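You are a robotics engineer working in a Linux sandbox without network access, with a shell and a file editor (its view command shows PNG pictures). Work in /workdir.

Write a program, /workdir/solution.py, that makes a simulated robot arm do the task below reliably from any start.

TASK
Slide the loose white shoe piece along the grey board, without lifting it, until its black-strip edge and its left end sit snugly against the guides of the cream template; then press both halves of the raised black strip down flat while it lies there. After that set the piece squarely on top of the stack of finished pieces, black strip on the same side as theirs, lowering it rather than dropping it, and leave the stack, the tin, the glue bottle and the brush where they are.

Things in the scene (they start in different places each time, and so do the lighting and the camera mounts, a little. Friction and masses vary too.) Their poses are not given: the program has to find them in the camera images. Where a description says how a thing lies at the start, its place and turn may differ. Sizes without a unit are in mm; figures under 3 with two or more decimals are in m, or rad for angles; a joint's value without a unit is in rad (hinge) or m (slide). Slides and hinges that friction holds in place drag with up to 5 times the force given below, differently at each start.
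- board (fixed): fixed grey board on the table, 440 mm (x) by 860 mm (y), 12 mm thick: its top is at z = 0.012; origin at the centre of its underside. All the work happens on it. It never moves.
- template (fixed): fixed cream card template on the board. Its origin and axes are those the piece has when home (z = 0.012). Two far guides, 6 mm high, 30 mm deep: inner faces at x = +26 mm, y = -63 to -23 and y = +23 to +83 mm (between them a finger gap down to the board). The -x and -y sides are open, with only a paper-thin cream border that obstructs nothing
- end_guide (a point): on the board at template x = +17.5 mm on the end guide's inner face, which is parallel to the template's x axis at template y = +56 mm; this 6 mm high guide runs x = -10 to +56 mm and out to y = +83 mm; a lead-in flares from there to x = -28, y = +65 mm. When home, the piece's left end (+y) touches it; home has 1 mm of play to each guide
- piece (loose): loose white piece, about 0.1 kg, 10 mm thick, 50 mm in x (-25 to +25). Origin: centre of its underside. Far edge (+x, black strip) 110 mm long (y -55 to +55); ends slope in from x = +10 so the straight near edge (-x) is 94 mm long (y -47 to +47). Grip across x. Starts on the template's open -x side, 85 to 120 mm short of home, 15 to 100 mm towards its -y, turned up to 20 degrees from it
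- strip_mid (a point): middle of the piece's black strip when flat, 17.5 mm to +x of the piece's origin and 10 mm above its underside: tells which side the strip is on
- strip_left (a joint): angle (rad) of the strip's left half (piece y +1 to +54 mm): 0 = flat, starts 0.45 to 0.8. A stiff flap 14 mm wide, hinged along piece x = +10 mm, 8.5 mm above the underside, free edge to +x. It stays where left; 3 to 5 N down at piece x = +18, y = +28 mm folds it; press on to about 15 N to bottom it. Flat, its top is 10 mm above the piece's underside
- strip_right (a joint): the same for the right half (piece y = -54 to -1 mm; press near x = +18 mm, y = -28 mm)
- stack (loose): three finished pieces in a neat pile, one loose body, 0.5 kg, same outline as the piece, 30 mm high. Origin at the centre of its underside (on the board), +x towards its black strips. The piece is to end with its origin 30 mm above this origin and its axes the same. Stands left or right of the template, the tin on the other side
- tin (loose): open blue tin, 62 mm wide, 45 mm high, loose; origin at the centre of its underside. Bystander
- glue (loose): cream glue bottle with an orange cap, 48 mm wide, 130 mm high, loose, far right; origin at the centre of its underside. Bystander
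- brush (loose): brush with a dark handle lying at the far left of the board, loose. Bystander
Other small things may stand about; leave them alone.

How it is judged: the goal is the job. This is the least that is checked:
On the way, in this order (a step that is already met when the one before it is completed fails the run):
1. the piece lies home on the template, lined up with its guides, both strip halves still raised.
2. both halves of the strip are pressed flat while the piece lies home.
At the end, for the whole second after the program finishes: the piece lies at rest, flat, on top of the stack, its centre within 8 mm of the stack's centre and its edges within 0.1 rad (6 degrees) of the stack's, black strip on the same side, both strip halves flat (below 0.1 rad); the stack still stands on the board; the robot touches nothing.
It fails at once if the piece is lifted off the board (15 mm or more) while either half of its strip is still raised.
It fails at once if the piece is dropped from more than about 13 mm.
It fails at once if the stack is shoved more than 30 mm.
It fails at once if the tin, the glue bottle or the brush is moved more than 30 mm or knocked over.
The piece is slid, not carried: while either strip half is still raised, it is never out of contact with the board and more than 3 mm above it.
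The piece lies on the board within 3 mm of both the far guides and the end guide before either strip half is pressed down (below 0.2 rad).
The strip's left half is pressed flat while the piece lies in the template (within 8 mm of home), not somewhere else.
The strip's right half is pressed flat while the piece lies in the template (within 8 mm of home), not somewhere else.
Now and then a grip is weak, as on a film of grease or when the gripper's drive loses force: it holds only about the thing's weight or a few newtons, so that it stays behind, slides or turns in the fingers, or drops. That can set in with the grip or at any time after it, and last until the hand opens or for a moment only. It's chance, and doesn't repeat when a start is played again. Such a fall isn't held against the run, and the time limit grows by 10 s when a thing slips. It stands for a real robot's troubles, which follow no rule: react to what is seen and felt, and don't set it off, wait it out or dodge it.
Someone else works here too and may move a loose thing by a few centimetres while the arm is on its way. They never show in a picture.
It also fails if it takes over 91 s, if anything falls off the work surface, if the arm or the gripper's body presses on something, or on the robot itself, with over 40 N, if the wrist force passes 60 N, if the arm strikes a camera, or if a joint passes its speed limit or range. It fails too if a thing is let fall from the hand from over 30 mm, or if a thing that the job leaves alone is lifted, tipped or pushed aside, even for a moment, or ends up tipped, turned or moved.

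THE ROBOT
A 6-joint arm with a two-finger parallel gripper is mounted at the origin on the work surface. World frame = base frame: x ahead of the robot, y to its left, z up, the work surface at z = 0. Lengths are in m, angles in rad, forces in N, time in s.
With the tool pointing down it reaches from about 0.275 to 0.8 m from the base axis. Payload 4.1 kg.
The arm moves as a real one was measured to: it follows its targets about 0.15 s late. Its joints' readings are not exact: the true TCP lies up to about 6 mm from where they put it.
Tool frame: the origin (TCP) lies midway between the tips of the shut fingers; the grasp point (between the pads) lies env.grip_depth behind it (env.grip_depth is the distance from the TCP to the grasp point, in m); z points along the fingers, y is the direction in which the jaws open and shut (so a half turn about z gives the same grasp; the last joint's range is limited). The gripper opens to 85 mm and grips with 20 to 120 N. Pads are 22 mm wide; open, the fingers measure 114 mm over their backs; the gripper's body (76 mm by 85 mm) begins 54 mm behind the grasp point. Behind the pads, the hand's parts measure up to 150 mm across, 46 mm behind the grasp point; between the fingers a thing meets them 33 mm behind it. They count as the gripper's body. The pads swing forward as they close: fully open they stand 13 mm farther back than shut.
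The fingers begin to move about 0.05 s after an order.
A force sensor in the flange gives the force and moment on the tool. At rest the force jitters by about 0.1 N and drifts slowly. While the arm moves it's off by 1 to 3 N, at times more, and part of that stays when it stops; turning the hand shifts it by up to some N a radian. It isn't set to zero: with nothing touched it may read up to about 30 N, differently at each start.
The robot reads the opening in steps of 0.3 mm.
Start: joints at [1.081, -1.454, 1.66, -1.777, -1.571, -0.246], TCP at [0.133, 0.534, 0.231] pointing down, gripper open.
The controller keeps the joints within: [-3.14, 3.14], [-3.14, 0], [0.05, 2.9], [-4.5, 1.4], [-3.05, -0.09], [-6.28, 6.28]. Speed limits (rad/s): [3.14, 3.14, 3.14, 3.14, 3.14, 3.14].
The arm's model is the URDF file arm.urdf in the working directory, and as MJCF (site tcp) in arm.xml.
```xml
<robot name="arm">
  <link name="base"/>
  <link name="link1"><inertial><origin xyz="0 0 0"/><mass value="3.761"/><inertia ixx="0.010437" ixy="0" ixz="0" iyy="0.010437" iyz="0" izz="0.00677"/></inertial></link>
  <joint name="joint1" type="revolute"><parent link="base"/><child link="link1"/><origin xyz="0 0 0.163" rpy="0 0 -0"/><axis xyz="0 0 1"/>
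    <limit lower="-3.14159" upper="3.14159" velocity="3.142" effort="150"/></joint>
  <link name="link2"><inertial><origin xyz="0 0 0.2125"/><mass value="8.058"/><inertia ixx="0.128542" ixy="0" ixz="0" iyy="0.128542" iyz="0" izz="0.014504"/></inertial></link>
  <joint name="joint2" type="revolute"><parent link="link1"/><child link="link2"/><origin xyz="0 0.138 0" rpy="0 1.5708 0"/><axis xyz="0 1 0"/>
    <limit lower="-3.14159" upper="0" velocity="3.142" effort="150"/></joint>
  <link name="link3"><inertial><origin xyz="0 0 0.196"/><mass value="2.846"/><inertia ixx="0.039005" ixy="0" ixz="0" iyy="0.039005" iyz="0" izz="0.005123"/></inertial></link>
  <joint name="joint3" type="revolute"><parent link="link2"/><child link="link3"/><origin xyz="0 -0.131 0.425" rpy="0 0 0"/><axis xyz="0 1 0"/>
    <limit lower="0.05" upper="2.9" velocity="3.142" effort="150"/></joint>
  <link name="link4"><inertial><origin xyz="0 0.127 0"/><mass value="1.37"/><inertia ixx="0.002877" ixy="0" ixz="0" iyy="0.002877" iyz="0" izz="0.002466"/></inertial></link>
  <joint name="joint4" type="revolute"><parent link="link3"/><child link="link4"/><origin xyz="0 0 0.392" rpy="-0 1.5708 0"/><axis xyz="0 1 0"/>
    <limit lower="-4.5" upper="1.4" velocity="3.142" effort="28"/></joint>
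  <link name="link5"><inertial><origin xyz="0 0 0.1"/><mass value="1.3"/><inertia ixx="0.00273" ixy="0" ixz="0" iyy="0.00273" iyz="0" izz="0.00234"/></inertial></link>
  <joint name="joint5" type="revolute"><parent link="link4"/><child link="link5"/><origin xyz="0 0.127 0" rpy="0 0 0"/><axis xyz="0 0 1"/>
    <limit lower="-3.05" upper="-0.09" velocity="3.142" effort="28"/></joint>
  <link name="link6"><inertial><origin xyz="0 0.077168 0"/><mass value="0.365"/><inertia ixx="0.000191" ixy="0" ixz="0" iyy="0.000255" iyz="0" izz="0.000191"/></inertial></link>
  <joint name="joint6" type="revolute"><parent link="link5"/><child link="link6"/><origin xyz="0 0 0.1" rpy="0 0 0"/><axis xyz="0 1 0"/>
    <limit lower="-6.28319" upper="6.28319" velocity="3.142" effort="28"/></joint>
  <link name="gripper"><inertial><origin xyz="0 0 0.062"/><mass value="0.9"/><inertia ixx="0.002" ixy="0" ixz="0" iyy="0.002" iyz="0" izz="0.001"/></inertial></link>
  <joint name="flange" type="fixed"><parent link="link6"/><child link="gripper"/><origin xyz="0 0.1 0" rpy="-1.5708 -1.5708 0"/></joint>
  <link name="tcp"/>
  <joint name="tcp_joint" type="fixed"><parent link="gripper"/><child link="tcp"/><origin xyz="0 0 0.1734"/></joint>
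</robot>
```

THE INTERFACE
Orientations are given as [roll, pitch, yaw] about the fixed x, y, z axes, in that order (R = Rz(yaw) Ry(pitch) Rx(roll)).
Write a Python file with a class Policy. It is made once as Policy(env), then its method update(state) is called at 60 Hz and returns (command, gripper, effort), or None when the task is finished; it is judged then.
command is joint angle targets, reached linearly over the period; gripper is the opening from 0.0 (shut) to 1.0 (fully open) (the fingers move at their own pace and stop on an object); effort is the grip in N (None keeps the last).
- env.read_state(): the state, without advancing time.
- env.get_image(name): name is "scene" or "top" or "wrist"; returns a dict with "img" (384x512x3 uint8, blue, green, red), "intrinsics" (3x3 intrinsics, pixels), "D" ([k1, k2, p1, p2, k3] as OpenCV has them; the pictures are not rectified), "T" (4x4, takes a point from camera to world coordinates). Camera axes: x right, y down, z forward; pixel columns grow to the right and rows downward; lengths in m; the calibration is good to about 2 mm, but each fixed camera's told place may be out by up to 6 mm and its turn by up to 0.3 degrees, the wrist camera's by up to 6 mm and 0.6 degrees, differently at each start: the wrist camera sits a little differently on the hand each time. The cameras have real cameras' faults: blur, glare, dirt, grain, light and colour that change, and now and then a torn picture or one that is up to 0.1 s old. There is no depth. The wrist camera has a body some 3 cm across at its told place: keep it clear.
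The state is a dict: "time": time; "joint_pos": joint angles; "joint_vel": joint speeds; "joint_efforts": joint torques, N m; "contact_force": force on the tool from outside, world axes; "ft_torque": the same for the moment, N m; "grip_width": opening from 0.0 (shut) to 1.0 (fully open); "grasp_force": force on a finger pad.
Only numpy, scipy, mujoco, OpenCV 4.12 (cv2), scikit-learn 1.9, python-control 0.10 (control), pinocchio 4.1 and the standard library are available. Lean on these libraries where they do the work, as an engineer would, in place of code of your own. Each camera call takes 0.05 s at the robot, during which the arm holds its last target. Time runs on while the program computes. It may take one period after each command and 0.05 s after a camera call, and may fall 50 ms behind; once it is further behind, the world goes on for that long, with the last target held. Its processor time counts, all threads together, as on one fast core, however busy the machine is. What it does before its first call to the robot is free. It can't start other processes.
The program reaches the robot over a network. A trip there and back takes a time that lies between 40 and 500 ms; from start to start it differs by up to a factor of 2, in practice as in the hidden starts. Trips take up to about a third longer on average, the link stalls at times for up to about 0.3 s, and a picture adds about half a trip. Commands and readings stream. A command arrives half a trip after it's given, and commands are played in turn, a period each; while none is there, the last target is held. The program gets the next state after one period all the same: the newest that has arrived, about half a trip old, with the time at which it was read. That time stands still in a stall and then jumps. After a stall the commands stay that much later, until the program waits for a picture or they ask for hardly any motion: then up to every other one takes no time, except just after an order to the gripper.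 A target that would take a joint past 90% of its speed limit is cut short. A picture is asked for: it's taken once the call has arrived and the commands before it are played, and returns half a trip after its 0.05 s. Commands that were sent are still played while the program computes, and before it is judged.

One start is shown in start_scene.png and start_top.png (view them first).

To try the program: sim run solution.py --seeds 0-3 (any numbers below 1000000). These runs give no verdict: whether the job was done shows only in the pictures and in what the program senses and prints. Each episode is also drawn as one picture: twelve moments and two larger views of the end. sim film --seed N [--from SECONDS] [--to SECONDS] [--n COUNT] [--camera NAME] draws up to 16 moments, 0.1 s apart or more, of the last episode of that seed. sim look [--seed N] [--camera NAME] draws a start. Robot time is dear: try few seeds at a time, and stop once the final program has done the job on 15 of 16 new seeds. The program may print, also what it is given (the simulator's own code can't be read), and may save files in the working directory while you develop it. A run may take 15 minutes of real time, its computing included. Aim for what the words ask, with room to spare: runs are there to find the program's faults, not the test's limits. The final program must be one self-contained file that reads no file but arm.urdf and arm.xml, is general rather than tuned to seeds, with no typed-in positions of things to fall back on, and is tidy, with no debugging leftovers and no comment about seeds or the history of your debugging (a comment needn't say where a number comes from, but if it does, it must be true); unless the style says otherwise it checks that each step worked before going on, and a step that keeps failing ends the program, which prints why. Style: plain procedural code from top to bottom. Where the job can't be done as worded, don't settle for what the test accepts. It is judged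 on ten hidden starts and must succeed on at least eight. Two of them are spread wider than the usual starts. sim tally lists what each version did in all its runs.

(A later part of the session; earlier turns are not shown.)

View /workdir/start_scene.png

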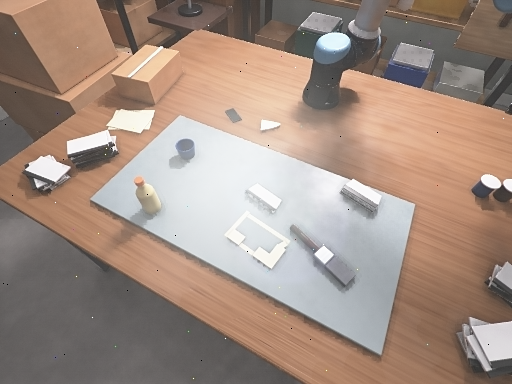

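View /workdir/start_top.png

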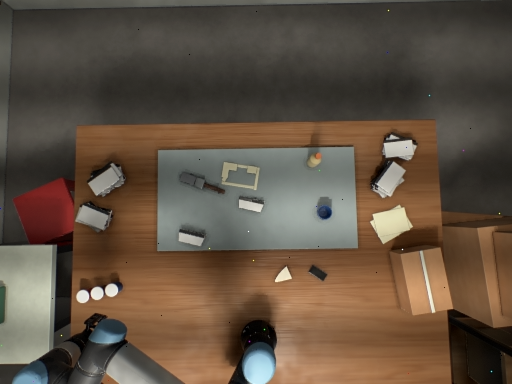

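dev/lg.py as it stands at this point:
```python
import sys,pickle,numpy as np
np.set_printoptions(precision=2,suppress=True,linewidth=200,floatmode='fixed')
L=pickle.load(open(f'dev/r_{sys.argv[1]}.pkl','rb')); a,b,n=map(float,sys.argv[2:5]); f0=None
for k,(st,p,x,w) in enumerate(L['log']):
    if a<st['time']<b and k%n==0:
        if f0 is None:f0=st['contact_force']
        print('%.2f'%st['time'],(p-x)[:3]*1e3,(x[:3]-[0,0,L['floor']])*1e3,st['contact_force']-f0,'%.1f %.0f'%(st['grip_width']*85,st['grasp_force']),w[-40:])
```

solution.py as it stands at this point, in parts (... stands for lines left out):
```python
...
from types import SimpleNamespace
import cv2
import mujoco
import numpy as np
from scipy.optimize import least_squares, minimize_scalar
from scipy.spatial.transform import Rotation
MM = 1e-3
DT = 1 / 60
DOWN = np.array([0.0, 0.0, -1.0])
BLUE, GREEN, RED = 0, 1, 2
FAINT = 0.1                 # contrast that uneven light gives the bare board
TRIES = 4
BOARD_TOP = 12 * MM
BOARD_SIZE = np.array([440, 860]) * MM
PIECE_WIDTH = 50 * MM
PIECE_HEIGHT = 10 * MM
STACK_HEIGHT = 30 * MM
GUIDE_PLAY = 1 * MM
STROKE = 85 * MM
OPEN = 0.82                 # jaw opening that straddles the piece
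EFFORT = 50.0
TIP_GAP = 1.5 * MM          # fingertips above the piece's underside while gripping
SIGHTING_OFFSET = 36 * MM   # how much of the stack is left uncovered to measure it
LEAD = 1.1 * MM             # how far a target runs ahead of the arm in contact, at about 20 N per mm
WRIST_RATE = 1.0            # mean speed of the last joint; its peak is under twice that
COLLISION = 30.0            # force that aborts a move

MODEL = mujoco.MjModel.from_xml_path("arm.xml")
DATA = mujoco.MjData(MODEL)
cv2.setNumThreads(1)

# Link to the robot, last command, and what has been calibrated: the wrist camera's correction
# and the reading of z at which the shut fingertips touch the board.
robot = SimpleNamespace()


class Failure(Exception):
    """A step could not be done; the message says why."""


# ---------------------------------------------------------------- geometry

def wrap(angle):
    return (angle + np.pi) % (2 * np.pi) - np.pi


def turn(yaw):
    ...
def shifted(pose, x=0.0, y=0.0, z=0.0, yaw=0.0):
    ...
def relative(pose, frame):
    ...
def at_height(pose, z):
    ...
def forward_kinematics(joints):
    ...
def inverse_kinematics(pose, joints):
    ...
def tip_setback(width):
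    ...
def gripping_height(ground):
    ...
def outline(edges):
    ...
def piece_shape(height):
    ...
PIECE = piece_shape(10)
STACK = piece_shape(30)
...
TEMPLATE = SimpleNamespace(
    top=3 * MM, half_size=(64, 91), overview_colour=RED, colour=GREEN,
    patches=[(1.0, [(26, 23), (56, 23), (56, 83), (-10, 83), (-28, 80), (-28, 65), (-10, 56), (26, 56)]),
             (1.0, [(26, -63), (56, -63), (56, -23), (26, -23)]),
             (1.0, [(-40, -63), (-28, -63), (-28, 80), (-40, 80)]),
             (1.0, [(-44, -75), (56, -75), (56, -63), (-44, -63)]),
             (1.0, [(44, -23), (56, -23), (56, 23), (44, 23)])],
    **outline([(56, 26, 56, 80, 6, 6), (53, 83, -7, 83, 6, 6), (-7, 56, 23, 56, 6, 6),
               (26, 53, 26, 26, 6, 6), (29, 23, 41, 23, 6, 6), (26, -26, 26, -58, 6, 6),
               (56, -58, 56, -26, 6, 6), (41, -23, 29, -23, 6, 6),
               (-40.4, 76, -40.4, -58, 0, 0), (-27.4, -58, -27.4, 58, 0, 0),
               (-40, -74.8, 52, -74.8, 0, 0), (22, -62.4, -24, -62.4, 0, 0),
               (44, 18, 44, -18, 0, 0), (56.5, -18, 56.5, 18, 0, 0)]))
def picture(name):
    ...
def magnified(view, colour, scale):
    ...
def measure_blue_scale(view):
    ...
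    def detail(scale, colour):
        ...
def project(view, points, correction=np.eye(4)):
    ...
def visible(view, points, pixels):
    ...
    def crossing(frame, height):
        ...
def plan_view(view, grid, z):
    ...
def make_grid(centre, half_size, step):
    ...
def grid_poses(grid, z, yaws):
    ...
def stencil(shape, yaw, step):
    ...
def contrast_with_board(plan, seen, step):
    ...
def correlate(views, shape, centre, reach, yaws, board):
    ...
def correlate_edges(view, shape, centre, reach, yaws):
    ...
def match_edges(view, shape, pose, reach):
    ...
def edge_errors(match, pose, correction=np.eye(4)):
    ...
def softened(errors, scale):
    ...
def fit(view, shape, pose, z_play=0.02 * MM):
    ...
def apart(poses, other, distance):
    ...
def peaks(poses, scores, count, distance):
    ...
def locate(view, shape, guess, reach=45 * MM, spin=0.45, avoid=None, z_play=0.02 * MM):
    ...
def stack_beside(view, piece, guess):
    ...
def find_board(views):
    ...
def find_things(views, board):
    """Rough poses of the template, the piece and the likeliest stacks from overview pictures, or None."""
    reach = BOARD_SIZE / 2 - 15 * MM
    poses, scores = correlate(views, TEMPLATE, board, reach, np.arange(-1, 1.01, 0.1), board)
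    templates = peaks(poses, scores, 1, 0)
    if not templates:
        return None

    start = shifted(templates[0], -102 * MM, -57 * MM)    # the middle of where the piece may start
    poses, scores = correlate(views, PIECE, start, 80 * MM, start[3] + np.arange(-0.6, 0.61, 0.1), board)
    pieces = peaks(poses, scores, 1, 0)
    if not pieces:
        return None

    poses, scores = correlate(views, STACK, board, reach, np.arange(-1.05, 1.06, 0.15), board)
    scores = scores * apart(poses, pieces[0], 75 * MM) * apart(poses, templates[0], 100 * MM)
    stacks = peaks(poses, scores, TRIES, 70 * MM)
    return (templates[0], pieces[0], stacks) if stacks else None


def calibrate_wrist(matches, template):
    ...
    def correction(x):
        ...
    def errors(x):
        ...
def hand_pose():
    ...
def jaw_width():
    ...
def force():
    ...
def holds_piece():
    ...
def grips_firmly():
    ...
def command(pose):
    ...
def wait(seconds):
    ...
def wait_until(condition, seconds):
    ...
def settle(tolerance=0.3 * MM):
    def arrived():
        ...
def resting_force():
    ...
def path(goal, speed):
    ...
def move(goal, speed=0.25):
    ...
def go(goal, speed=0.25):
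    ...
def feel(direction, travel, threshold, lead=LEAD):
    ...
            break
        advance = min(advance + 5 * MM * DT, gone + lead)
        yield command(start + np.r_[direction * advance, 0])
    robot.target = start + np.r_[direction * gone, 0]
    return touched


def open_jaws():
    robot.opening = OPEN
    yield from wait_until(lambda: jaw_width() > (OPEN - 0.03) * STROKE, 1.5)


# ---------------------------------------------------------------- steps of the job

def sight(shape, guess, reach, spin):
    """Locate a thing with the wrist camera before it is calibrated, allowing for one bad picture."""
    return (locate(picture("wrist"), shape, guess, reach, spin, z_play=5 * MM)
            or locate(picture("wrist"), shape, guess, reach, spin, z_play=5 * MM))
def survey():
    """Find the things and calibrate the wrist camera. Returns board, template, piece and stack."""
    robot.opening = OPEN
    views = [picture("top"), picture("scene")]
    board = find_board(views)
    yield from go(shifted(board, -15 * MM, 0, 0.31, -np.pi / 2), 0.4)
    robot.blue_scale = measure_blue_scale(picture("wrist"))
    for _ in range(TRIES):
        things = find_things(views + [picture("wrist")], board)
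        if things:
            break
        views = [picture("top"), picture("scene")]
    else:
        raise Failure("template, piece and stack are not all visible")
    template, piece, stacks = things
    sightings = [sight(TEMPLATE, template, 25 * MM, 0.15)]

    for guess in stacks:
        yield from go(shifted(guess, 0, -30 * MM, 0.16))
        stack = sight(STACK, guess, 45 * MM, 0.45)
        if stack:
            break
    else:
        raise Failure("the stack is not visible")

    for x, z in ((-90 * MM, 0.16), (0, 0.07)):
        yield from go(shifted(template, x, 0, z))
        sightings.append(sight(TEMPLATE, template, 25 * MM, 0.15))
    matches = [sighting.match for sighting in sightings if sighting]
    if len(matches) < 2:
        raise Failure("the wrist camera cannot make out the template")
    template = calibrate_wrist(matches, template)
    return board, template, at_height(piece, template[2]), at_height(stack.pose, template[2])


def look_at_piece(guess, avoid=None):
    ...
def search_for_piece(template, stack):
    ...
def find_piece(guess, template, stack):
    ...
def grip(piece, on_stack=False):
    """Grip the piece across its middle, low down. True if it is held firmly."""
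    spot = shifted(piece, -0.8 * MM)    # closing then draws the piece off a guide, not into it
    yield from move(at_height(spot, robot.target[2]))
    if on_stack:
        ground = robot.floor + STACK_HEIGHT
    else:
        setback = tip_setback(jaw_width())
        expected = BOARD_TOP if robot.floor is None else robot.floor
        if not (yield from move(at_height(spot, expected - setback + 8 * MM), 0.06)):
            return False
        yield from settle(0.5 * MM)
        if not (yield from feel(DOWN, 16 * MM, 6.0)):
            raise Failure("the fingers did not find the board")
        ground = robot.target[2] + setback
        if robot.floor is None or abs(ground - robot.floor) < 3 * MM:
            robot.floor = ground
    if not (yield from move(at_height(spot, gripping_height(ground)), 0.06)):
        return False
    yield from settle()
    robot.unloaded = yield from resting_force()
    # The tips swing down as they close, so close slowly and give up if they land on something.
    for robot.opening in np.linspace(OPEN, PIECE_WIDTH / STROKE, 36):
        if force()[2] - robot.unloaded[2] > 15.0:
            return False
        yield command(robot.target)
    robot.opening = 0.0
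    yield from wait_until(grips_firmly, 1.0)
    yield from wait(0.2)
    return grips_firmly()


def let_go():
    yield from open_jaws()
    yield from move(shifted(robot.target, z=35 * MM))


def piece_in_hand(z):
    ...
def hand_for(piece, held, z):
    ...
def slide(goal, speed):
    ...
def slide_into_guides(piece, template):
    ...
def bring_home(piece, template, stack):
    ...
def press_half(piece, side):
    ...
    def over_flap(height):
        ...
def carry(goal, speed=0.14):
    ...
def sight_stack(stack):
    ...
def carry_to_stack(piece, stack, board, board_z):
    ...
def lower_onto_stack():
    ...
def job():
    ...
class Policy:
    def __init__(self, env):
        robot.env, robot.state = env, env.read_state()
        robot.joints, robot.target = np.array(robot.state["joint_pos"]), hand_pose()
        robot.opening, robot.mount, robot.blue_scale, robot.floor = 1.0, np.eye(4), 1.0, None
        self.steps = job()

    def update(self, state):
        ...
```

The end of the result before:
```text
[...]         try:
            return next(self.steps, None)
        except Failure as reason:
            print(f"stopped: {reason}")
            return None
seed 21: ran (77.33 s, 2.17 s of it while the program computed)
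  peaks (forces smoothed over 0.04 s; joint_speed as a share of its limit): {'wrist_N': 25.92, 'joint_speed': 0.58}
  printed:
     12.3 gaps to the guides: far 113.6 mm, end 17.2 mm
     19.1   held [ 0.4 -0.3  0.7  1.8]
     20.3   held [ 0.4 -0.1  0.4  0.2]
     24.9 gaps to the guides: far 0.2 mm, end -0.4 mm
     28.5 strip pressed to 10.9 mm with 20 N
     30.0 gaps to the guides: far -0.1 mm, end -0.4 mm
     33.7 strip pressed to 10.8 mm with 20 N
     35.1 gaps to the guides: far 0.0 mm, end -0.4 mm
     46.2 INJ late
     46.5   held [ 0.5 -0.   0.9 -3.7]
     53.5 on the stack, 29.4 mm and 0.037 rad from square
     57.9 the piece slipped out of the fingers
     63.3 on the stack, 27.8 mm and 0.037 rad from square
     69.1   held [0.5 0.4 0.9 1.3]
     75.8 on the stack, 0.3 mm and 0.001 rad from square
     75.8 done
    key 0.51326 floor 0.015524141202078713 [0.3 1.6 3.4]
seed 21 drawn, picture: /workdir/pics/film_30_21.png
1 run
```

```bash
cd /workdir; python dev/lg.py 0.51326 56 58.3 6; python - <<'E'
s=open('solution.py').read()
def rep(a,b):
    global s
    assert s.count(a)==1,a
    s=s.replace(a,b)
rep('''    pieces = peaks(poses, scores, 1, 0)
    if not pieces:
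        return None
''','''    pieces = peaks(poses, scores * (scores > 0.75 * scores.max()), 2, 90 * MM)    # the stack looks the same
    if not pieces:
        return None
    piece = min(pieces, key=lambda pose: np.linalg.norm(pose[:2] - start[:2]))
''')
s=s.replace("apart(poses, pieces[0]","apart(poses, piece").replace("templates[0], pieces[0], stacks","templates[0], piece, stacks")
rep("        if stack:\n","        if stack and stack.pose[2] > BOARD_TOP - 12 * MM:    # a single piece would fit 20 mm too low\n")
rep('''    for robot.opening in np.linspace(OPEN, PIECE_WIDTH / STROKE, 36):
        if force()[2] - robot.unloaded[2] > 15.0:
            return False
''','''    for opening in np.linspace(OPEN, PIECE_WIDTH / STROKE, 36):
        if force()[2] - robot.unloaded[2] > 15.0:
            return False
        robot.opening = opening
''')
rep('''# Link to the robot, last command, and what has been calibrated: the wrist camera's correction
# and the reading of z at which the shut fingertips touch the board.
robot = SimpleNamespace()
''','''robot = SimpleNamespace(
    env=None, state=None,
    target=None, joints=None, opening=None,     # the last command
    mount=None, blue_scale=None,                # corrections to the wrist camera
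    floor=None,                                 # reading of z when the shut fingertips touch the board
    unloaded=None)                              # reading of the force just before gripping
''')
rep('''def open_jaws():
    robot.opening = OPEN
    yield from wait_until(lambda: jaw_width() > (OPEN - 0.03) * STROKE, 1.5)


''','')
rep('''    yield from open_jaws()
''','''    robot.opening = OPEN
    yield from wait_until(lambda: jaw_width() > (OPEN - 0.03) * STROKE, 1.5)
''')
rep("    robot.opening = OPEN\n    views =","    views =")
rep("= 1.0, np.eye(4), 1.0, None","= OPEN, np.eye(4), 1.0, None")
rep("template = survey","") if 0 else None
open('solution.py','w').write(s)
E
python dev/reg.py | grep "^dev"; sed -n '1,/^# -* motion/p' solution.py
```

```text
56.04 [ 0.04 -0.03 -4.06] [ 550.10 -318.87   32.63] [0.00 0.00 0.00] 69.7 0 grip/move
56.14 [ 0.03 -0.03 -1.80] [ 550.11 -318.88   30.36] [-0.22 -0.32 -0.10] 69.7 0 grip/settle/wait_until
56.23 [ 0.03 -0.02 -0.74] [ 550.11 -318.88   29.30] [ 0.56 -0.47  0.41] 69.7 0 grip/settle/wait_until
56.34 [ 0.01 -0.01 -0.16] [ 550.13 -318.89   28.72] [ 0.34 -0.34  0.51] 69.7 0 grip/resting_force
56.43 [ 0.01 -0.00 -0.05] [ 550.13 -318.90   28.60] [ 0.07 -0.36  0.41] 69.7 0 grip
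56.54 [ 0.00 -0.00 -0.01] [ 550.14 -318.90   28.57] [-0.19 -0.34  0.42] 69.7 0 grip
56.62 [-0.00  0.00 -0.01] [ 550.14 -318.91   28.57] [-0.01 -0.31  0.43] 68.7 0 grip
56.74 [ 0.00 -0.00  0.00] [ 550.14 -318.90   28.56] [-0.21 -0.43  0.45] 65.7 0 grip
56.84 [-0.01 -0.01 -0.00] [ 550.15 -318.90   28.56] [-0.13 -0.33  0.50] 62.2 0 grip
56.94 [0.00 0.00 0.01] [ 550.14 -318.90   28.55] [-0.13 -0.28  0.50] 59.2 0 grip
57.02 [ 0.00  0.00 -0.00] [ 550.14 -318.90   28.56] [-0.18 -0.33  0.22] 56.7 0 grip/wait_until
57.14 [ 0.01 -0.00  0.00] [ 550.13 -318.90   28.55] [-0.18 -0.28  0.17] 52.5 0 grip/wait_until
57.24 [-0.17  0.16 -0.36] [ 550.31 -319.06   28.91] [ 1.24 -1.59  2.08] 48.2 52 grip/wait
57.34 [-0.20  0.18 -0.41] [ 550.34 -319.08   28.97] [ 0.39 -0.55  3.68] 48.2 52 grip/wait
57.44 [-0.24  0.14 -0.30] [ 550.34 -319.09   28.95] [ 0.29 -0.80  3.25] 48.2 52 carry_to_stack/carry
57.54 [-1.50 -1.60  3.75] [ 550.20 -318.94   28.66] [ 0.74 -0.45  0.62] 49.5 8 carry_to_stack/carry
57.63 [-4.22 -4.69 11.07] [ 550.19 -318.94   28.63] [ 0.65 -0.39  0.57] 49.5 8 carry_to_stack/carry
57.74 [-5.08 -5.96 13.97] [ 549.65 -319.27   29.49] [ 0.37  0.06 -1.42] 49.5 7 carry_to_stack/carry
57.84 [-3.42 -4.71  9.80] [ 548.05 -321.06   33.76] [ 2.06  0.38 -1.11] 49.5 4 y_to_stack/sight_stack/sight_stack/carry
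57.94 [-0.92 -5.14  4.25] [ 546.14 -323.53   39.41] [ 0.03 -0.31 -0.62] 43.0 0 search_for_piece/move
58.03 [ 0.08 -3.81  6.71] [ 545.14 -324.87   42.27] [ 0.10 -0.23  0.07] 28.5 0 search_for_piece/move
58.14 [ 0.18 -1.83 22.97] [ 545.04 -326.84   43.31] [ 0.66 -0.43  0.31] 22.7 0 search_for_piece/move
58.24 [ 0.18 -0.62 48.69] [ 545.04 -328.05   45.07] [ 0.35 -0.45 -0.98] 37.5 0 search_for_piece/move
dev/r_0.47821.pkl [ 0.59 -0.05  0.01 -0.1 ] [ 0.49 -0.07  0.01  0.1 ] [ 0.57  0.23  0.01 -0.15]
dev/r_0.48142.pkl [0.56 0.1  0.01 0.2 ] [0.46 0.02 0.01 0.2 ] [0.51 0.27 0.01 0.  ]
dev/r_0.48247.pkl [ 0.61  0.14  0.01 -0.2 ] [ 0.5   0.09  0.01 -0.4 ] [0.58 0.36 0.01 0.  ]
dev/r_0.48838.pkl [ 0.57 -0.06  0.01 -0.2 ] [ 0.46 -0.06  0.01 -0.5 ] [0.52 0.21 0.01 0.  ]
dev/r_0.48883.pkl [ 0.62 -0.02  0.01 -0.2 ] [ 0.51 -0.08  0.01 -0.3 ] [0.43 0.2  0.01 0.15]
dev/r_0.49137.pkl [ 0.59  0.02  0.01 -0.1 ] [ 0.47 -0.04  0.01 -0.4 ] [ 0.49 -0.22  0.01 -0.15]
dev/r_0.49178.pkl [0.69 0.03 0.01 0.1 ] [ 0.6  -0.01  0.01  0.4 ] [ 0.44 -0.26  0.01 -0.15]
dev/r_0.49285.pkl [ 0.68  0.01  0.01 -0.2 ] [ 0.58 -0.01  0.01 -0.5 ] [ 0.52 -0.21  0.01 -0.15]
dev/r_0.49892.pkl [ 0.63 -0.06  0.01 -0.2 ] [ 0.54 -0.07  0.01 -0.  ] [ 0.62 -0.22  0.01 -0.3 ]
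dev/r_0.50100.pkl [ 0.57 -0.02  0.01 -0.1 ] [ 0.45 -0.08  0.01 -0.4 ] [0.57 0.29 0.01 0.  ]
dev/r_0.50343.pkl [ 0.67 -0.    0.01 -0.  ] [ 0.57 -0.06  0.01 -0.3 ] [ 0.5  -0.26  0.01  0.  ]
dev/r_0.50587.pkl [ 0.59  0.09  0.01 -0.  ] [ 0.47  0.01  0.01 -0.2 ] [ 0.43 -0.23  0.01  0.  ]
dev/r_0.51257.pkl [0.58 0.12 0.01 0.2 ] [0.49 0.04 0.01 0.3 ] [ 0.42  0.23  0.01 -0.15]
dev/r_0.51326.pkl [ 0.59  0.11  0.01 -0.2 ] [ 0.49  0.1   0.01 -0.4 ] [ 0.56 -0.35  0.01  0.15]
dev/r_0.51337.pkl [ 0.58 -0.02  0.01  0.2 ] [ 0.5  -0.09  0.01 -0.  ] [ 0.53 -0.24  0.01 -0.3 ]
dev/r_0.51379.pkl [ 0.62 -0.02  0.01 -0.  ] [ 0.51 -0.11  0.01  0.4 ] [ 0.53 -0.28  0.01 -0.15]
dev/r_0.51570.pkl [ 0.57  0.14  0.01 -0.1 ] [ 0.46  0.13  0.01 -0.5 ] [0.57 0.33 0.01 0.15]
dev/r_0.51822.pkl [ 0.6   0.12  0.01 -0.1 ] [0.5  0.04 0.01 0.1 ] [0.44 0.23 0.01 0.  ]
dev/r_0.51854.pkl [ 0.61  0.01  0.01 -0.  ] [ 0.52 -0.04  0.01 -0.2 ] [ 0.45 -0.28  0.01  0.15]
"""Slide the shoe piece into its template, press its strip flat and put it on the stack.

A pose is [x, y, z, yaw] in m and rad. A thing's pose is that of its origin. The hand always
points down and its yaw is the direction of the jaws, so it grips a piece of the same yaw.
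Steps that move the arm are generators which yield one command per period; job() runs them.
"""
from types import SimpleNamespace

import cv2
import mujoco
import numpy as np
from scipy.optimize import least_squares, minimize_scalar
from scipy.spatial.transform import Rotation

MM = 1e-3
DT = 1 / 60
DOWN = np.array([0.0, 0.0, -1.0])
BLUE, GREEN, RED = 0, 1, 2
FAINT = 0.1                 # contrast that uneven light gives the bare board
TRIES = 4

BOARD_TOP = 12 * MM
BOARD_SIZE = np.array([440, 860]) * MM
PIECE_WIDTH = 50 * MM
PIECE_HEIGHT = 10 * MM
STACK_HEIGHT = 30 * MM
GUIDE_PLAY = 1 * MM

STROKE = 85 * MM
OPEN = 0.82                 # jaw opening that straddles the piece
EFFORT = 50.0
TIP_GAP = 1.5 * MM          # fingertips above the piece's underside while gripping
SIGHTING_OFFSET = 36 * MM   # how much of the stack is left uncovered to measure it
LEAD = 1.1 * MM             # how far a target runs ahead of the arm in contact, at about 20 N per mm
WRIST_RATE = 1.0            # mean speed of the last joint; its peak is under twice that
COLLISION = 30.0            # force that aborts a move

MODEL = mujoco.MjModel.from_xml_path("arm.xml")
DATA = mujoco.MjData(MODEL)
cv2.setNumThreads(1)

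robot = SimpleNamespace(
    env=None, state=None,
    target=None, joints=None, opening=None,     # the last command
    mount=None, blue_scale=None,                # corrections to the wrist camera
    floor=None,                                 # reading of z when the shut fingertips touch the board
    unloaded=None)                              # reading of the force just before gripping


class Failure(Exception):
    """A step could not be done; the message says why."""


# ---------------------------------------------------------------- geometry

def wrap(angle):
    return (angle + np.pi) % (2 * np.pi) - np.pi


def turn(yaw):
    c, s = np.cos(yaw), np.sin(yaw)
    return np.array([[c, -s, 0], [s, c, 0], [0, 0, 1]])


def shifted(pose, x=0.0, y=0.0, z=0.0, yaw=0.0):
    """The pose that has these coordinates in the frame of `pose`."""
    return np.r_[pose[:3] + turn(pose[3]) @ [x, y, z], pose[3] + yaw]


def relative(pose, frame):
    """The coordinates of `pose` in `frame`."""
    return np.r_[(pose[:3] - frame[:3]) @ turn(frame[3]), wrap(pose[3] - frame[3])]


def at_height(pose, z):
    return np.array([pose[0], pose[1], z, pose[3]])


def forward_kinematics(joints):
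    DATA.qpos[:] = joints
    mujoco.mj_kinematics(MODEL, DATA)
    return DATA.site_xpos[0].copy(), DATA.site_xmat[0].reshape(3, 3).copy()


def inverse_kinematics(pose, joints):
    wanted = turn(pose[3]) @ [[0, 1, 0], [1, 0, 0], [0, 0, -1]]
    jacobian = np.zeros((6, 6))
    for _ in range(20):
        position, axes = forward_kinematics(joints)
        error = np.r_[pose[:3] - position, Rotation.from_matrix(wanted @ axes.T).as_rotvec()]
        if np.abs(error).max() < 1e-6:
            return joints
        mujoco.mj_comPos(MODEL, DATA)
        mujoco.mj_jacSite(MODEL, DATA, jacobian[:3], jacobian[3:], 0)
        joints = joints + np.linalg.solve(jacobian, error)
    raise Failure(f"the arm cannot reach {pose.round(3)}")


def tip_setback(width):
    """How far the fingertips stand behind the TCP at this jaw width: they swing on an arc."""
    link, offset = 57 * MM, 6 * MM
    return np.sqrt(link**2 - offset**2) - np.sqrt(link**2 - (width / 2 - offset)**2)


def gripping_height(ground):
    """The TCP's height when it grips a piece that lies at height `ground`."""
    return ground + TIP_GAP - tip_setback(PIECE_WIDTH)


# ---------------------------------------------------------------- what things look like

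def outline(edges):
    """Sample edges (x0, y0, x1, y1, height, wall below), in mm, with the bright side on the left."""
    rows = []
    for number, (x0, y0, x1, y1, z, wall) in enumerate(edges):
        length = np.hypot(x1 - x0, y1 - y0)
        for point in np.linspace([x0, y0, z], [x1, y1, z], int(length / 2) + 2):
            rows.append([*point * MM, (x1 - x0) / length, (y1 - y0) / length, 0, wall * MM, number])
    rows = np.array(rows)
    return dict(points=rows[:, :3], along=rows[:, 3:6], wall=rows[:, 6], edge=rows[:, 7].astype(int))


def piece_shape(height):
    """The white top and black strip of a piece or pile that is `height` mm high."""
    return SimpleNamespace(
        top=height * MM, half_size=(34, 63), overview_colour=BLUE, colour=BLUE,
        patches=[(1.0, [(-25, -47), (10, -55), (10, 55), (-25, 47)]),
                 (-1.0, [(10, -55), (24, -55), (24, 55), (10, 55)])],
        **outline([(-25, 44, -25, -44, height, height), (10, -37, 10, 37, height, 0),
                   (11, -51, 11, -43, height, 0), (11, 43, 11, 51, height, 0),
                   (7, 53.5, -22, 46.9, height, height / 3), (-22, -46.9, 7, -53.5, height, height / 3)]))


PIECE = piece_shape(10)
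STACK = piece_shape(30)

# The guides are as described; the thin borders were measured in wrist pictures.
TEMPLATE = SimpleNamespace(
    top=3 * MM, half_size=(64, 91), overview_colour=RED, colour=GREEN,
    patches=[(1.0, [(26, 23), (56, 23), (56, 83), (-10, 83), (-28, 80), (-28, 65), (-10, 56), (26, 56)]),
             (1.0, [(26, -63), (56, -63), (56, -23), (26, -23)]),
             (1.0, [(-40, -63), (-28, -63), (-28, 80), (-40, 80)]),
             (1.0, [(-44, -75), (56, -75), (56, -63), (-44, -63)]),
             (1.0, [(44, -23), (56, -23), (56, 23), (44, 23)])],
    **outline([(56, 26, 56, 80, 6, 6), (53, 83, -7, 83, 6, 6), (-7, 56, 23, 56, 6, 6),
               (26, 53, 26, 26, 6, 6), (29, 23, 41, 23, 6, 6), (26, -26, 26, -58, 6, 6),
               (56, -58, 56, -26, 6, 6), (41, -23, 29, -23, 6, 6),
               (-40.4, 76, -40.4, -58, 0, 0), (-27.4, -58, -27.4, 58, 0, 0),
               (-40, -74.8, 52, -74.8, 0, 0), (22, -62.4, -24, -62.4, 0, 0),
               (44, 18, 44, -18, 0, 0), (56.5, -18, 56.5, 18, 0, 0)]))


# ---------------------------------------------------------------- vision

def picture(name):
    """A picture; one from the wrist also tells where the hand was."""
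    shot = robot.env.get_image(name)
    robot.state = robot.env.read_state()
    view = SimpleNamespace(image=cv2.medianBlur(shot["img"], 3), K=np.array(shot["intrinsics"]),
                           D=np.array(shot["D"]), T=np.array(shot["T"]), hand=None)
    if name == "wrist":
        view.T = view.T @ robot.mount
        view.image[..., BLUE] = magnified(view, BLUE, robot.blue_scale)
        view.hand, view.width, view.cover = hand_pose(), jaw_width(), None
    return view


def magnified(view, colour, scale):
    warp = cv2.getRotationMatrix2D(tuple(view.K[:2, 2]), 0, scale)
    return cv2.warpAffine(view.image[..., colour], warp, view.image.shape[1::-1], borderMode=cv2.BORDER_REPLICATE)


def measure_blue_scale(view):
    """The lens draws blue at another size than green. Find the scale that lines their edges up."""
    def detail(scale, colour):
        layer = magnified(view, colour, scale).astype(np.float32)
        return cv2.Laplacian(cv2.GaussianBlur(layer, (0, 0), 2.0), cv2.CV_32F)[12:-12, 12:-12]

    green = detail(1.0, GREEN)
    return minimize_scalar(lambda scale: -cv2.matchTemplate(detail(scale, BLUE), green, cv2.TM_CCORR_NORMED).item(),
                           bounds=(0.975, 1.025), method="bounded", options=dict(xatol=3e-4)).x


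def project(view, points, correction=np.eye(4)):
    camera = view.T @ correction
    local = (points - camera[:3, 3]) @ camera[:3, :3]
    x, y = local[..., 0] / local[..., 2], local[..., 1] / local[..., 2]
    k1, k2, p1, p2, k3 = view.D
    r2 = np.minimum(x * x + y * y, 2.0)
    radial = 1 + r2 * (k1 + r2 * (k2 + r2 * k3))
    x, y = (x * radial + 2 * p1 * x * y + p2 * (r2 + 2 * x * x),
            y * radial + 2 * p2 * x * y + p1 * (r2 + 2 * y * y))
    return np.stack([view.K[0, 0] * x + view.K[0, 2], view.K[1, 1] * y + view.K[1, 2]], -1)


def visible(view, points, pixels):
    """Which points are in the picture and not behind the hand, or behind a piece at `view.cover`."""
    def crossing(frame, height):
        eye = view.T[:3, 3]
        rays = points - eye
        local = (eye + rays * (frame[2] + height - eye[2]) / rays[..., 2:] - frame[:3]) @ turn(frame[3])
        return np.abs(local[..., 0]), local[..., 1]

    rows, columns = view.image.shape[:2]
    seen = ((pixels > 3) & (pixels < [columns - 4, rows - 4])).all(-1)
    if view.hand is None:
        return seen
    across, ahead = crossing(view.hand, tip_setback(view.width))
    seen &= (ahead > 16 * MM) | ((across < view.width / 2 - 3 * MM) & (ahead > -30 * MM))
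    if view.cover is not None:
        across, ahead = crossing(view.cover, PIECE_HEIGHT)
        seen &= (across > 31 * MM) | (np.abs(ahead) > 60 * MM)
    return seen


def plan_view(view, grid, z):
    """The picture resampled onto a level grid at height z, and where it is valid."""
    points = np.dstack([grid, np.full(grid.shape[:2], z)])
    pixels = project(view, points).astype(np.float32)
    plan = cv2.remap(view.image, pixels, None, cv2.INTER_LINEAR).astype(np.float32)
    return plan, visible(view, points, pixels)


def make_grid(centre, half_size, step):
    nx, ny = np.ceil(np.asarray(half_size) / step).astype(int)
    return centre[:2] + step * np.moveaxis(np.mgrid[-nx:nx + 1, -ny:ny + 1], 0, -1)


def grid_poses(grid, z, yaws):
    poses = np.empty((len(yaws), *grid.shape[:2], 4))
    poses[..., :2], poses[..., 2], poses[..., 3] = grid, z, np.reshape(yaws, (-1, 1, 1))
    return poses.reshape(-1, 4)


def stencil(shape, yaw, step):
    """The shape as seen from above at this yaw, on a grid of `step` centred on its origin."""
    spin = turn(yaw)[:2, :2]
    half = np.ceil(np.hypot(*shape.half_size) * MM / step).astype(int)
    canvas = np.full((2 * half + 1, 2 * half + 1), 128, np.uint8)
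    box = np.array([(-1, -1), (1, -1), (1, 1), (-1, 1)]) * shape.half_size
    inside = np.zeros_like(canvas)
    for layer, shade, corners in [(inside, 1, box)] + [(canvas, 128 + 100 * v, c) for v, c in shape.patches]:
        cells = (np.array(corners) * MM @ spin.T / step + half)[:, ::-1]
        cv2.fillPoly(layer, [np.round(cells * 16).astype(np.int32)], shade, shift=4)
    pattern = cv2.GaussianBlur(canvas.astype(np.float32), (0, 0), 0.8) - 128
    return pattern * inside, inside.astype(np.float32)


def contrast_with_board(plan, seen, step):
    """By what share each cell is brighter than the board around it; zero where it is not seen."""
    level = np.median(plan[seen]) if seen.any() else 0
    filled = np.where(seen, plan, level).astype(np.uint8)
    ground = cv2.medianBlur(filled, int(0.09 / step) * 2 + 1)
    return (np.clip((plan - ground) / (ground + 5.0), -0.45, 0.6) * seen).astype(np.float32)


def correlate(views, shape, centre, reach, yaws, board):
    """Match the shape's brightness on the board around `centre`, in overview pictures.

    Returns the poses tried and their normalised correlation over what the views show of it.
    """
    step = 5 * MM
    stencils = [stencil(shape, yaw, step) for yaw in yaws]
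    half = len(stencils[0][0]) // 2
    grid = make_grid(centre, np.add(reach, half * step) * np.ones(2), step)
    scores = weights = 0.0
    for view in views:
        plan, seen = plan_view(view, grid, centre[2] + shape.top)
        on_board = (np.abs(grid - board[:2]) < BOARD_SIZE / 2 - 5 * MM).all(-1)
        plan = contrast_with_board(plan[..., shape.overview_colour], seen & on_board, step)
        seen = seen.astype(np.float32)
        maps, shares = [], []
        for pattern, inside in stencils:
            product = cv2.matchTemplate(plan, pattern, cv2.TM_CCORR)
            plan_energy = cv2.matchTemplate(plan**2 + FAINT**2, inside, cv2.TM_CCORR)
            pattern_energy = np.maximum(cv2.matchTemplate(seen, pattern**2, cv2.TM_CCORR), 1e4)
            score = np.maximum(product, 0) / np.sqrt(plan_energy * pattern_energy)
            maps.append(cv2.dilate(score, np.ones((3, 3))))    # the cameras disagree by about a cell
            shares.append(pattern_energy / (pattern**2).sum())
        scores, weights = scores + np.multiply(maps, shares), weights + np.array(shares)
    poses = grid_poses(grid[half:-half, half:-half], centre[2], yaws)
    return poses, (scores / (weights + 0.04 * len(views))).ravel()


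def correlate_edges(view, shape, centre, reach, yaws):
    """Match the directions of the shape's edges around `centre`, in a close-up, which shadows hardly upset."""
    step = 2 * MM
    half = int(np.hypot(*shape.half_size) * MM / step)
    grid = make_grid(centre, np.full(2, reach + half * step), step)
    plan, seen = plan_view(view, grid, centre[2] + shape.top)
    slope = np.dstack(np.gradient(cv2.GaussianBlur(np.log(plan[..., shape.colour] + 10), (0, 0), 0.8)))
    slope *= seen[..., None] / (np.linalg.norm(slope, axis=2, keepdims=True) + 0.025)
    weight = np.where(np.abs(shape.along[:, 0]) > 0.7, 2.0, 1.0)    # the short edges alone fix the place lengthwise
    scores = []
    for yaw in yaws:
        cells = tuple(np.round(shape.points @ turn(yaw)[:2].T / step + half).astype(int).T)
        inward, marks = np.zeros((2 * half + 1, 2 * half + 1, 2), np.float32), np.zeros((2 * half + 1,) * 2, np.float32)
        inward[cells], marks[cells] = weight[:, None] * shape.along @ turn(yaw + np.pi / 2)[:2].T, weight
        in_view = cv2.matchTemplate(seen.astype(np.float32), marks, cv2.TM_CCORR)
        scores.append(cv2.matchTemplate(slope, inward, cv2.TM_CCORR) / (in_view + 25))
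    return grid_poses(grid[half:-half, half:-half], centre[2], yaws), np.ravel(scores)


def match_edges(view, shape, pose, reach):
    """Find the shape's edges in the picture within `reach` pixels of where `pose` puts them."""
    spin = turn(pose[3]).T
    points = pose[:3] + shape.points @ spin
    pixels = project(view, points)
    tangent = project(view, points + MM * shape.along @ spin) - pixels
    normal = tangent[:, ::-1] * [-1, 1] / np.linalg.norm(tangent, axis=1, keepdims=True)
    wall = ((project(view, points + np.outer(shape.wall, DOWN)) - pixels) * normal).sum(1)
    usable = visible(view, points, pixels) & (wall < 1.5)    # a wall in view smears its top edge

    shade = cv2.GaussianBlur(view.image[..., shape.colour].astype(np.float32), (0, 0), 1.0)
    steps = np.arange(-reach - 1, reach + 1.1, 0.5)
    lines = (pixels[:, None] + steps[:, None] * normal[:, None]).astype(np.float32)
    profile = cv2.remap(shade, lines, None, cv2.INTER_LINEAR, borderMode=cv2.BORDER_REPLICATE)
    fall = profile[:, :-2] - profile[:, 2:]
    peak = fall[:, 1:-1].argmax(1) + 1
    before, best, after = (fall[np.arange(len(peak)), peak + k] for k in (-1, 0, 1))
    found = usable & (best >= np.maximum(before, after)) & (best > 0.015 * profile.max(1))
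    offset = steps[peak + 1] + 0.25 * (before - after) / np.minimum(before - 2 * best + after, -1e-9)
    return SimpleNamespace(view=view, usable=usable, found=found, points=shape.points[found],
                           pixels=(pixels + offset[:, None] * normal)[found], normal=normal[found])


def edge_errors(match, pose, correction=np.eye(4)):
    pixels = project(match.view, pose[:3] + match.points @ turn(pose[3]).T, correction)
    return ((pixels - match.pixels) * match.normal).sum(1)


def softened(errors, scale):
    """Residuals whose squares sum to the Cauchy loss, so that stray edges count for little."""
    return np.sign(errors) * scale * np.sqrt(np.log1p((errors / scale)**2))


def fit(view, shape, pose, z_play=0.02 * MM):
    """Refine a pose on the shape's edges. Returns pose, match and agreement, or None if unconvincing."""
    z = pose[2]
    for reach in (12, 7, 3):
        match = match_edges(view, shape, pose, reach)
        if len(match.points) < 20:
            return None
        pose = least_squares(lambda p: np.r_[softened(edge_errors(match, p), reach / 4), (p[2] - z) / z_play],
                             pose, x_scale=[MM, MM, MM, 0.02], max_nfev=12).x
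    agreeing = np.abs(edge_errors(match, pose)) < 1.5
    along = np.abs(shape.along[match.found][agreeing])
    lengthwise, crosswise = (along[:, 1] > 0.7).sum(), (along[:, 0] > 0.7).sum()
    agreement = agreeing.sum() / match.usable.sum()
    if agreement < 0.6 or lengthwise < 8 or crosswise < 7:
        return None
    return SimpleNamespace(pose=pose, match=match, agreement=agreement)


def apart(poses, other, distance):
    return np.linalg.norm(poses[..., :2] - other[:2], axis=-1) > distance


def peaks(poses, scores, count, distance):
    """The best-scoring poses, at least `distance` from each other."""
    best = []
    while len(best) < count and scores.max() > 0.2:
        best.append(poses[scores.argmax()])
        scores = scores * apart(poses, best[-1], distance)
    return best


def locate(view, shape, guess, reach=45 * MM, spin=0.45, avoid=None, z_play=0.02 * MM):
    """Search near a guess, away from the pose `avoid`, and return the best fit, or None."""
    yaws = guess[3] + np.arange(-spin, spin + 0.01, 0.075)
    poses, scores = correlate_edges(view, shape, guess, reach, yaws)
    if avoid is not None:
        scores = scores * apart(poses, avoid, 45 * MM)
    candidates = peaks(poses, scores, 8, 8 * MM)
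    fits = []
    for candidate in candidates[:1] + [guess] + candidates[1:]:
        fits += filter(None, [fit(view, shape, candidate, z_play)])
        if fits and fits[-1].agreement > 0.88:
            break
    return max(fits, key=lambda result: result.agreement, default=None)


def stack_beside(view, piece, guess):
    """The pose of the stack if enough of it shows from under the piece, else None."""
    view.cover = piece
    result = locate(view, STACK, guess, 60 * MM)
    return result.pose if result and result.agreement > 0.75 else None


def find_board(views):
    """The board's pose: a rectangle of its size that is less red than the wood around it."""
    step, margin = 5 * MM, 6
    grid = make_grid(views[0].T[:2, 3], (0.5, 0.7), step)
    pattern = np.pad(np.ones(np.round(BOARD_SIZE / step).astype(int) + 1, np.float32), margin)
    scores = 0.0
    for view in views:
        plan, _ = plan_view(view, grid, BOARD_TOP)
        greyness = (plan[..., BLUE] - plan[..., RED]) / (plan.sum(2) + 30)
        scores = scores + cv2.matchTemplate(greyness, pattern, cv2.TM_CCOEFF_NORMED) / len(views)
    if scores.max() < 0.3:
        raise Failure("the board is not visible")
    row, column = np.add(np.unravel_index(scores.argmax(), scores.shape), np.array(pattern.shape) // 2)
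    return np.r_[grid[row, column], BOARD_TOP, 0.0]


def find_things(views, board):
    """Rough poses of the template, the piece and the likeliest stacks from overview pictures, or None."""
    reach = BOARD_SIZE / 2 - 15 * MM
    poses, scores = correlate(views, TEMPLATE, board, reach, np.arange(-1, 1.01, 0.1), board)
    templates = peaks(poses, scores, 1, 0)
    if not templates:
        return None

    start = shifted(templates[0], -102 * MM, -57 * MM)    # the middle of where the piece may start
    poses, scores = correlate(views, PIECE, start, 80 * MM, start[3] + np.arange(-0.6, 0.61, 0.1), board)
    pieces = peaks(poses, scores * (scores > 0.75 * scores.max()), 2, 90 * MM)    # the stack looks the same
    if not pieces:
        return None
    piece = min(pieces, key=lambda pose: np.linalg.norm(pose[:2] - start[:2]))

    poses, scores = correlate(views, STACK, board, reach, np.arange(-1.05, 1.06, 0.15), board)
    scores = scores * apart(poses, piece, 75 * MM) * apart(poses, templates[0], 100 * MM)
    stacks = peaks(poses, scores, TRIES, 70 * MM)
    return (templates[0], piece, stacks) if stacks else None


def calibrate_wrist(matches, template):
    """Fit the camera's mount and the template's pose to views from different heights and yaws."""
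    def correction(x):
        return np.block([[Rotation.from_rotvec(x[7:]).as_matrix(), x[4:7, None]], [np.zeros(3), 1]])

    def errors(x):
        priors = np.r_[(x[2] - BOARD_TOP) / (3 * MM), x[4:7] / (3 * MM), x[7:] / 0.005]
        edges = np.concatenate([edge_errors(m, x[:4], correction(x)) for m in matches])
        # Points on one edge share their error, so each counts for less than an independent one.
        return np.r_[0.4 * softened(edges, 2.0), priors]

    x = least_squares(errors, np.r_[template, np.zeros(6)], x_scale="jac", max_nfev=25).x
    robot.mount = correction(x)
    return x[:4]


# ---------------------------------------------------------------- motion
```

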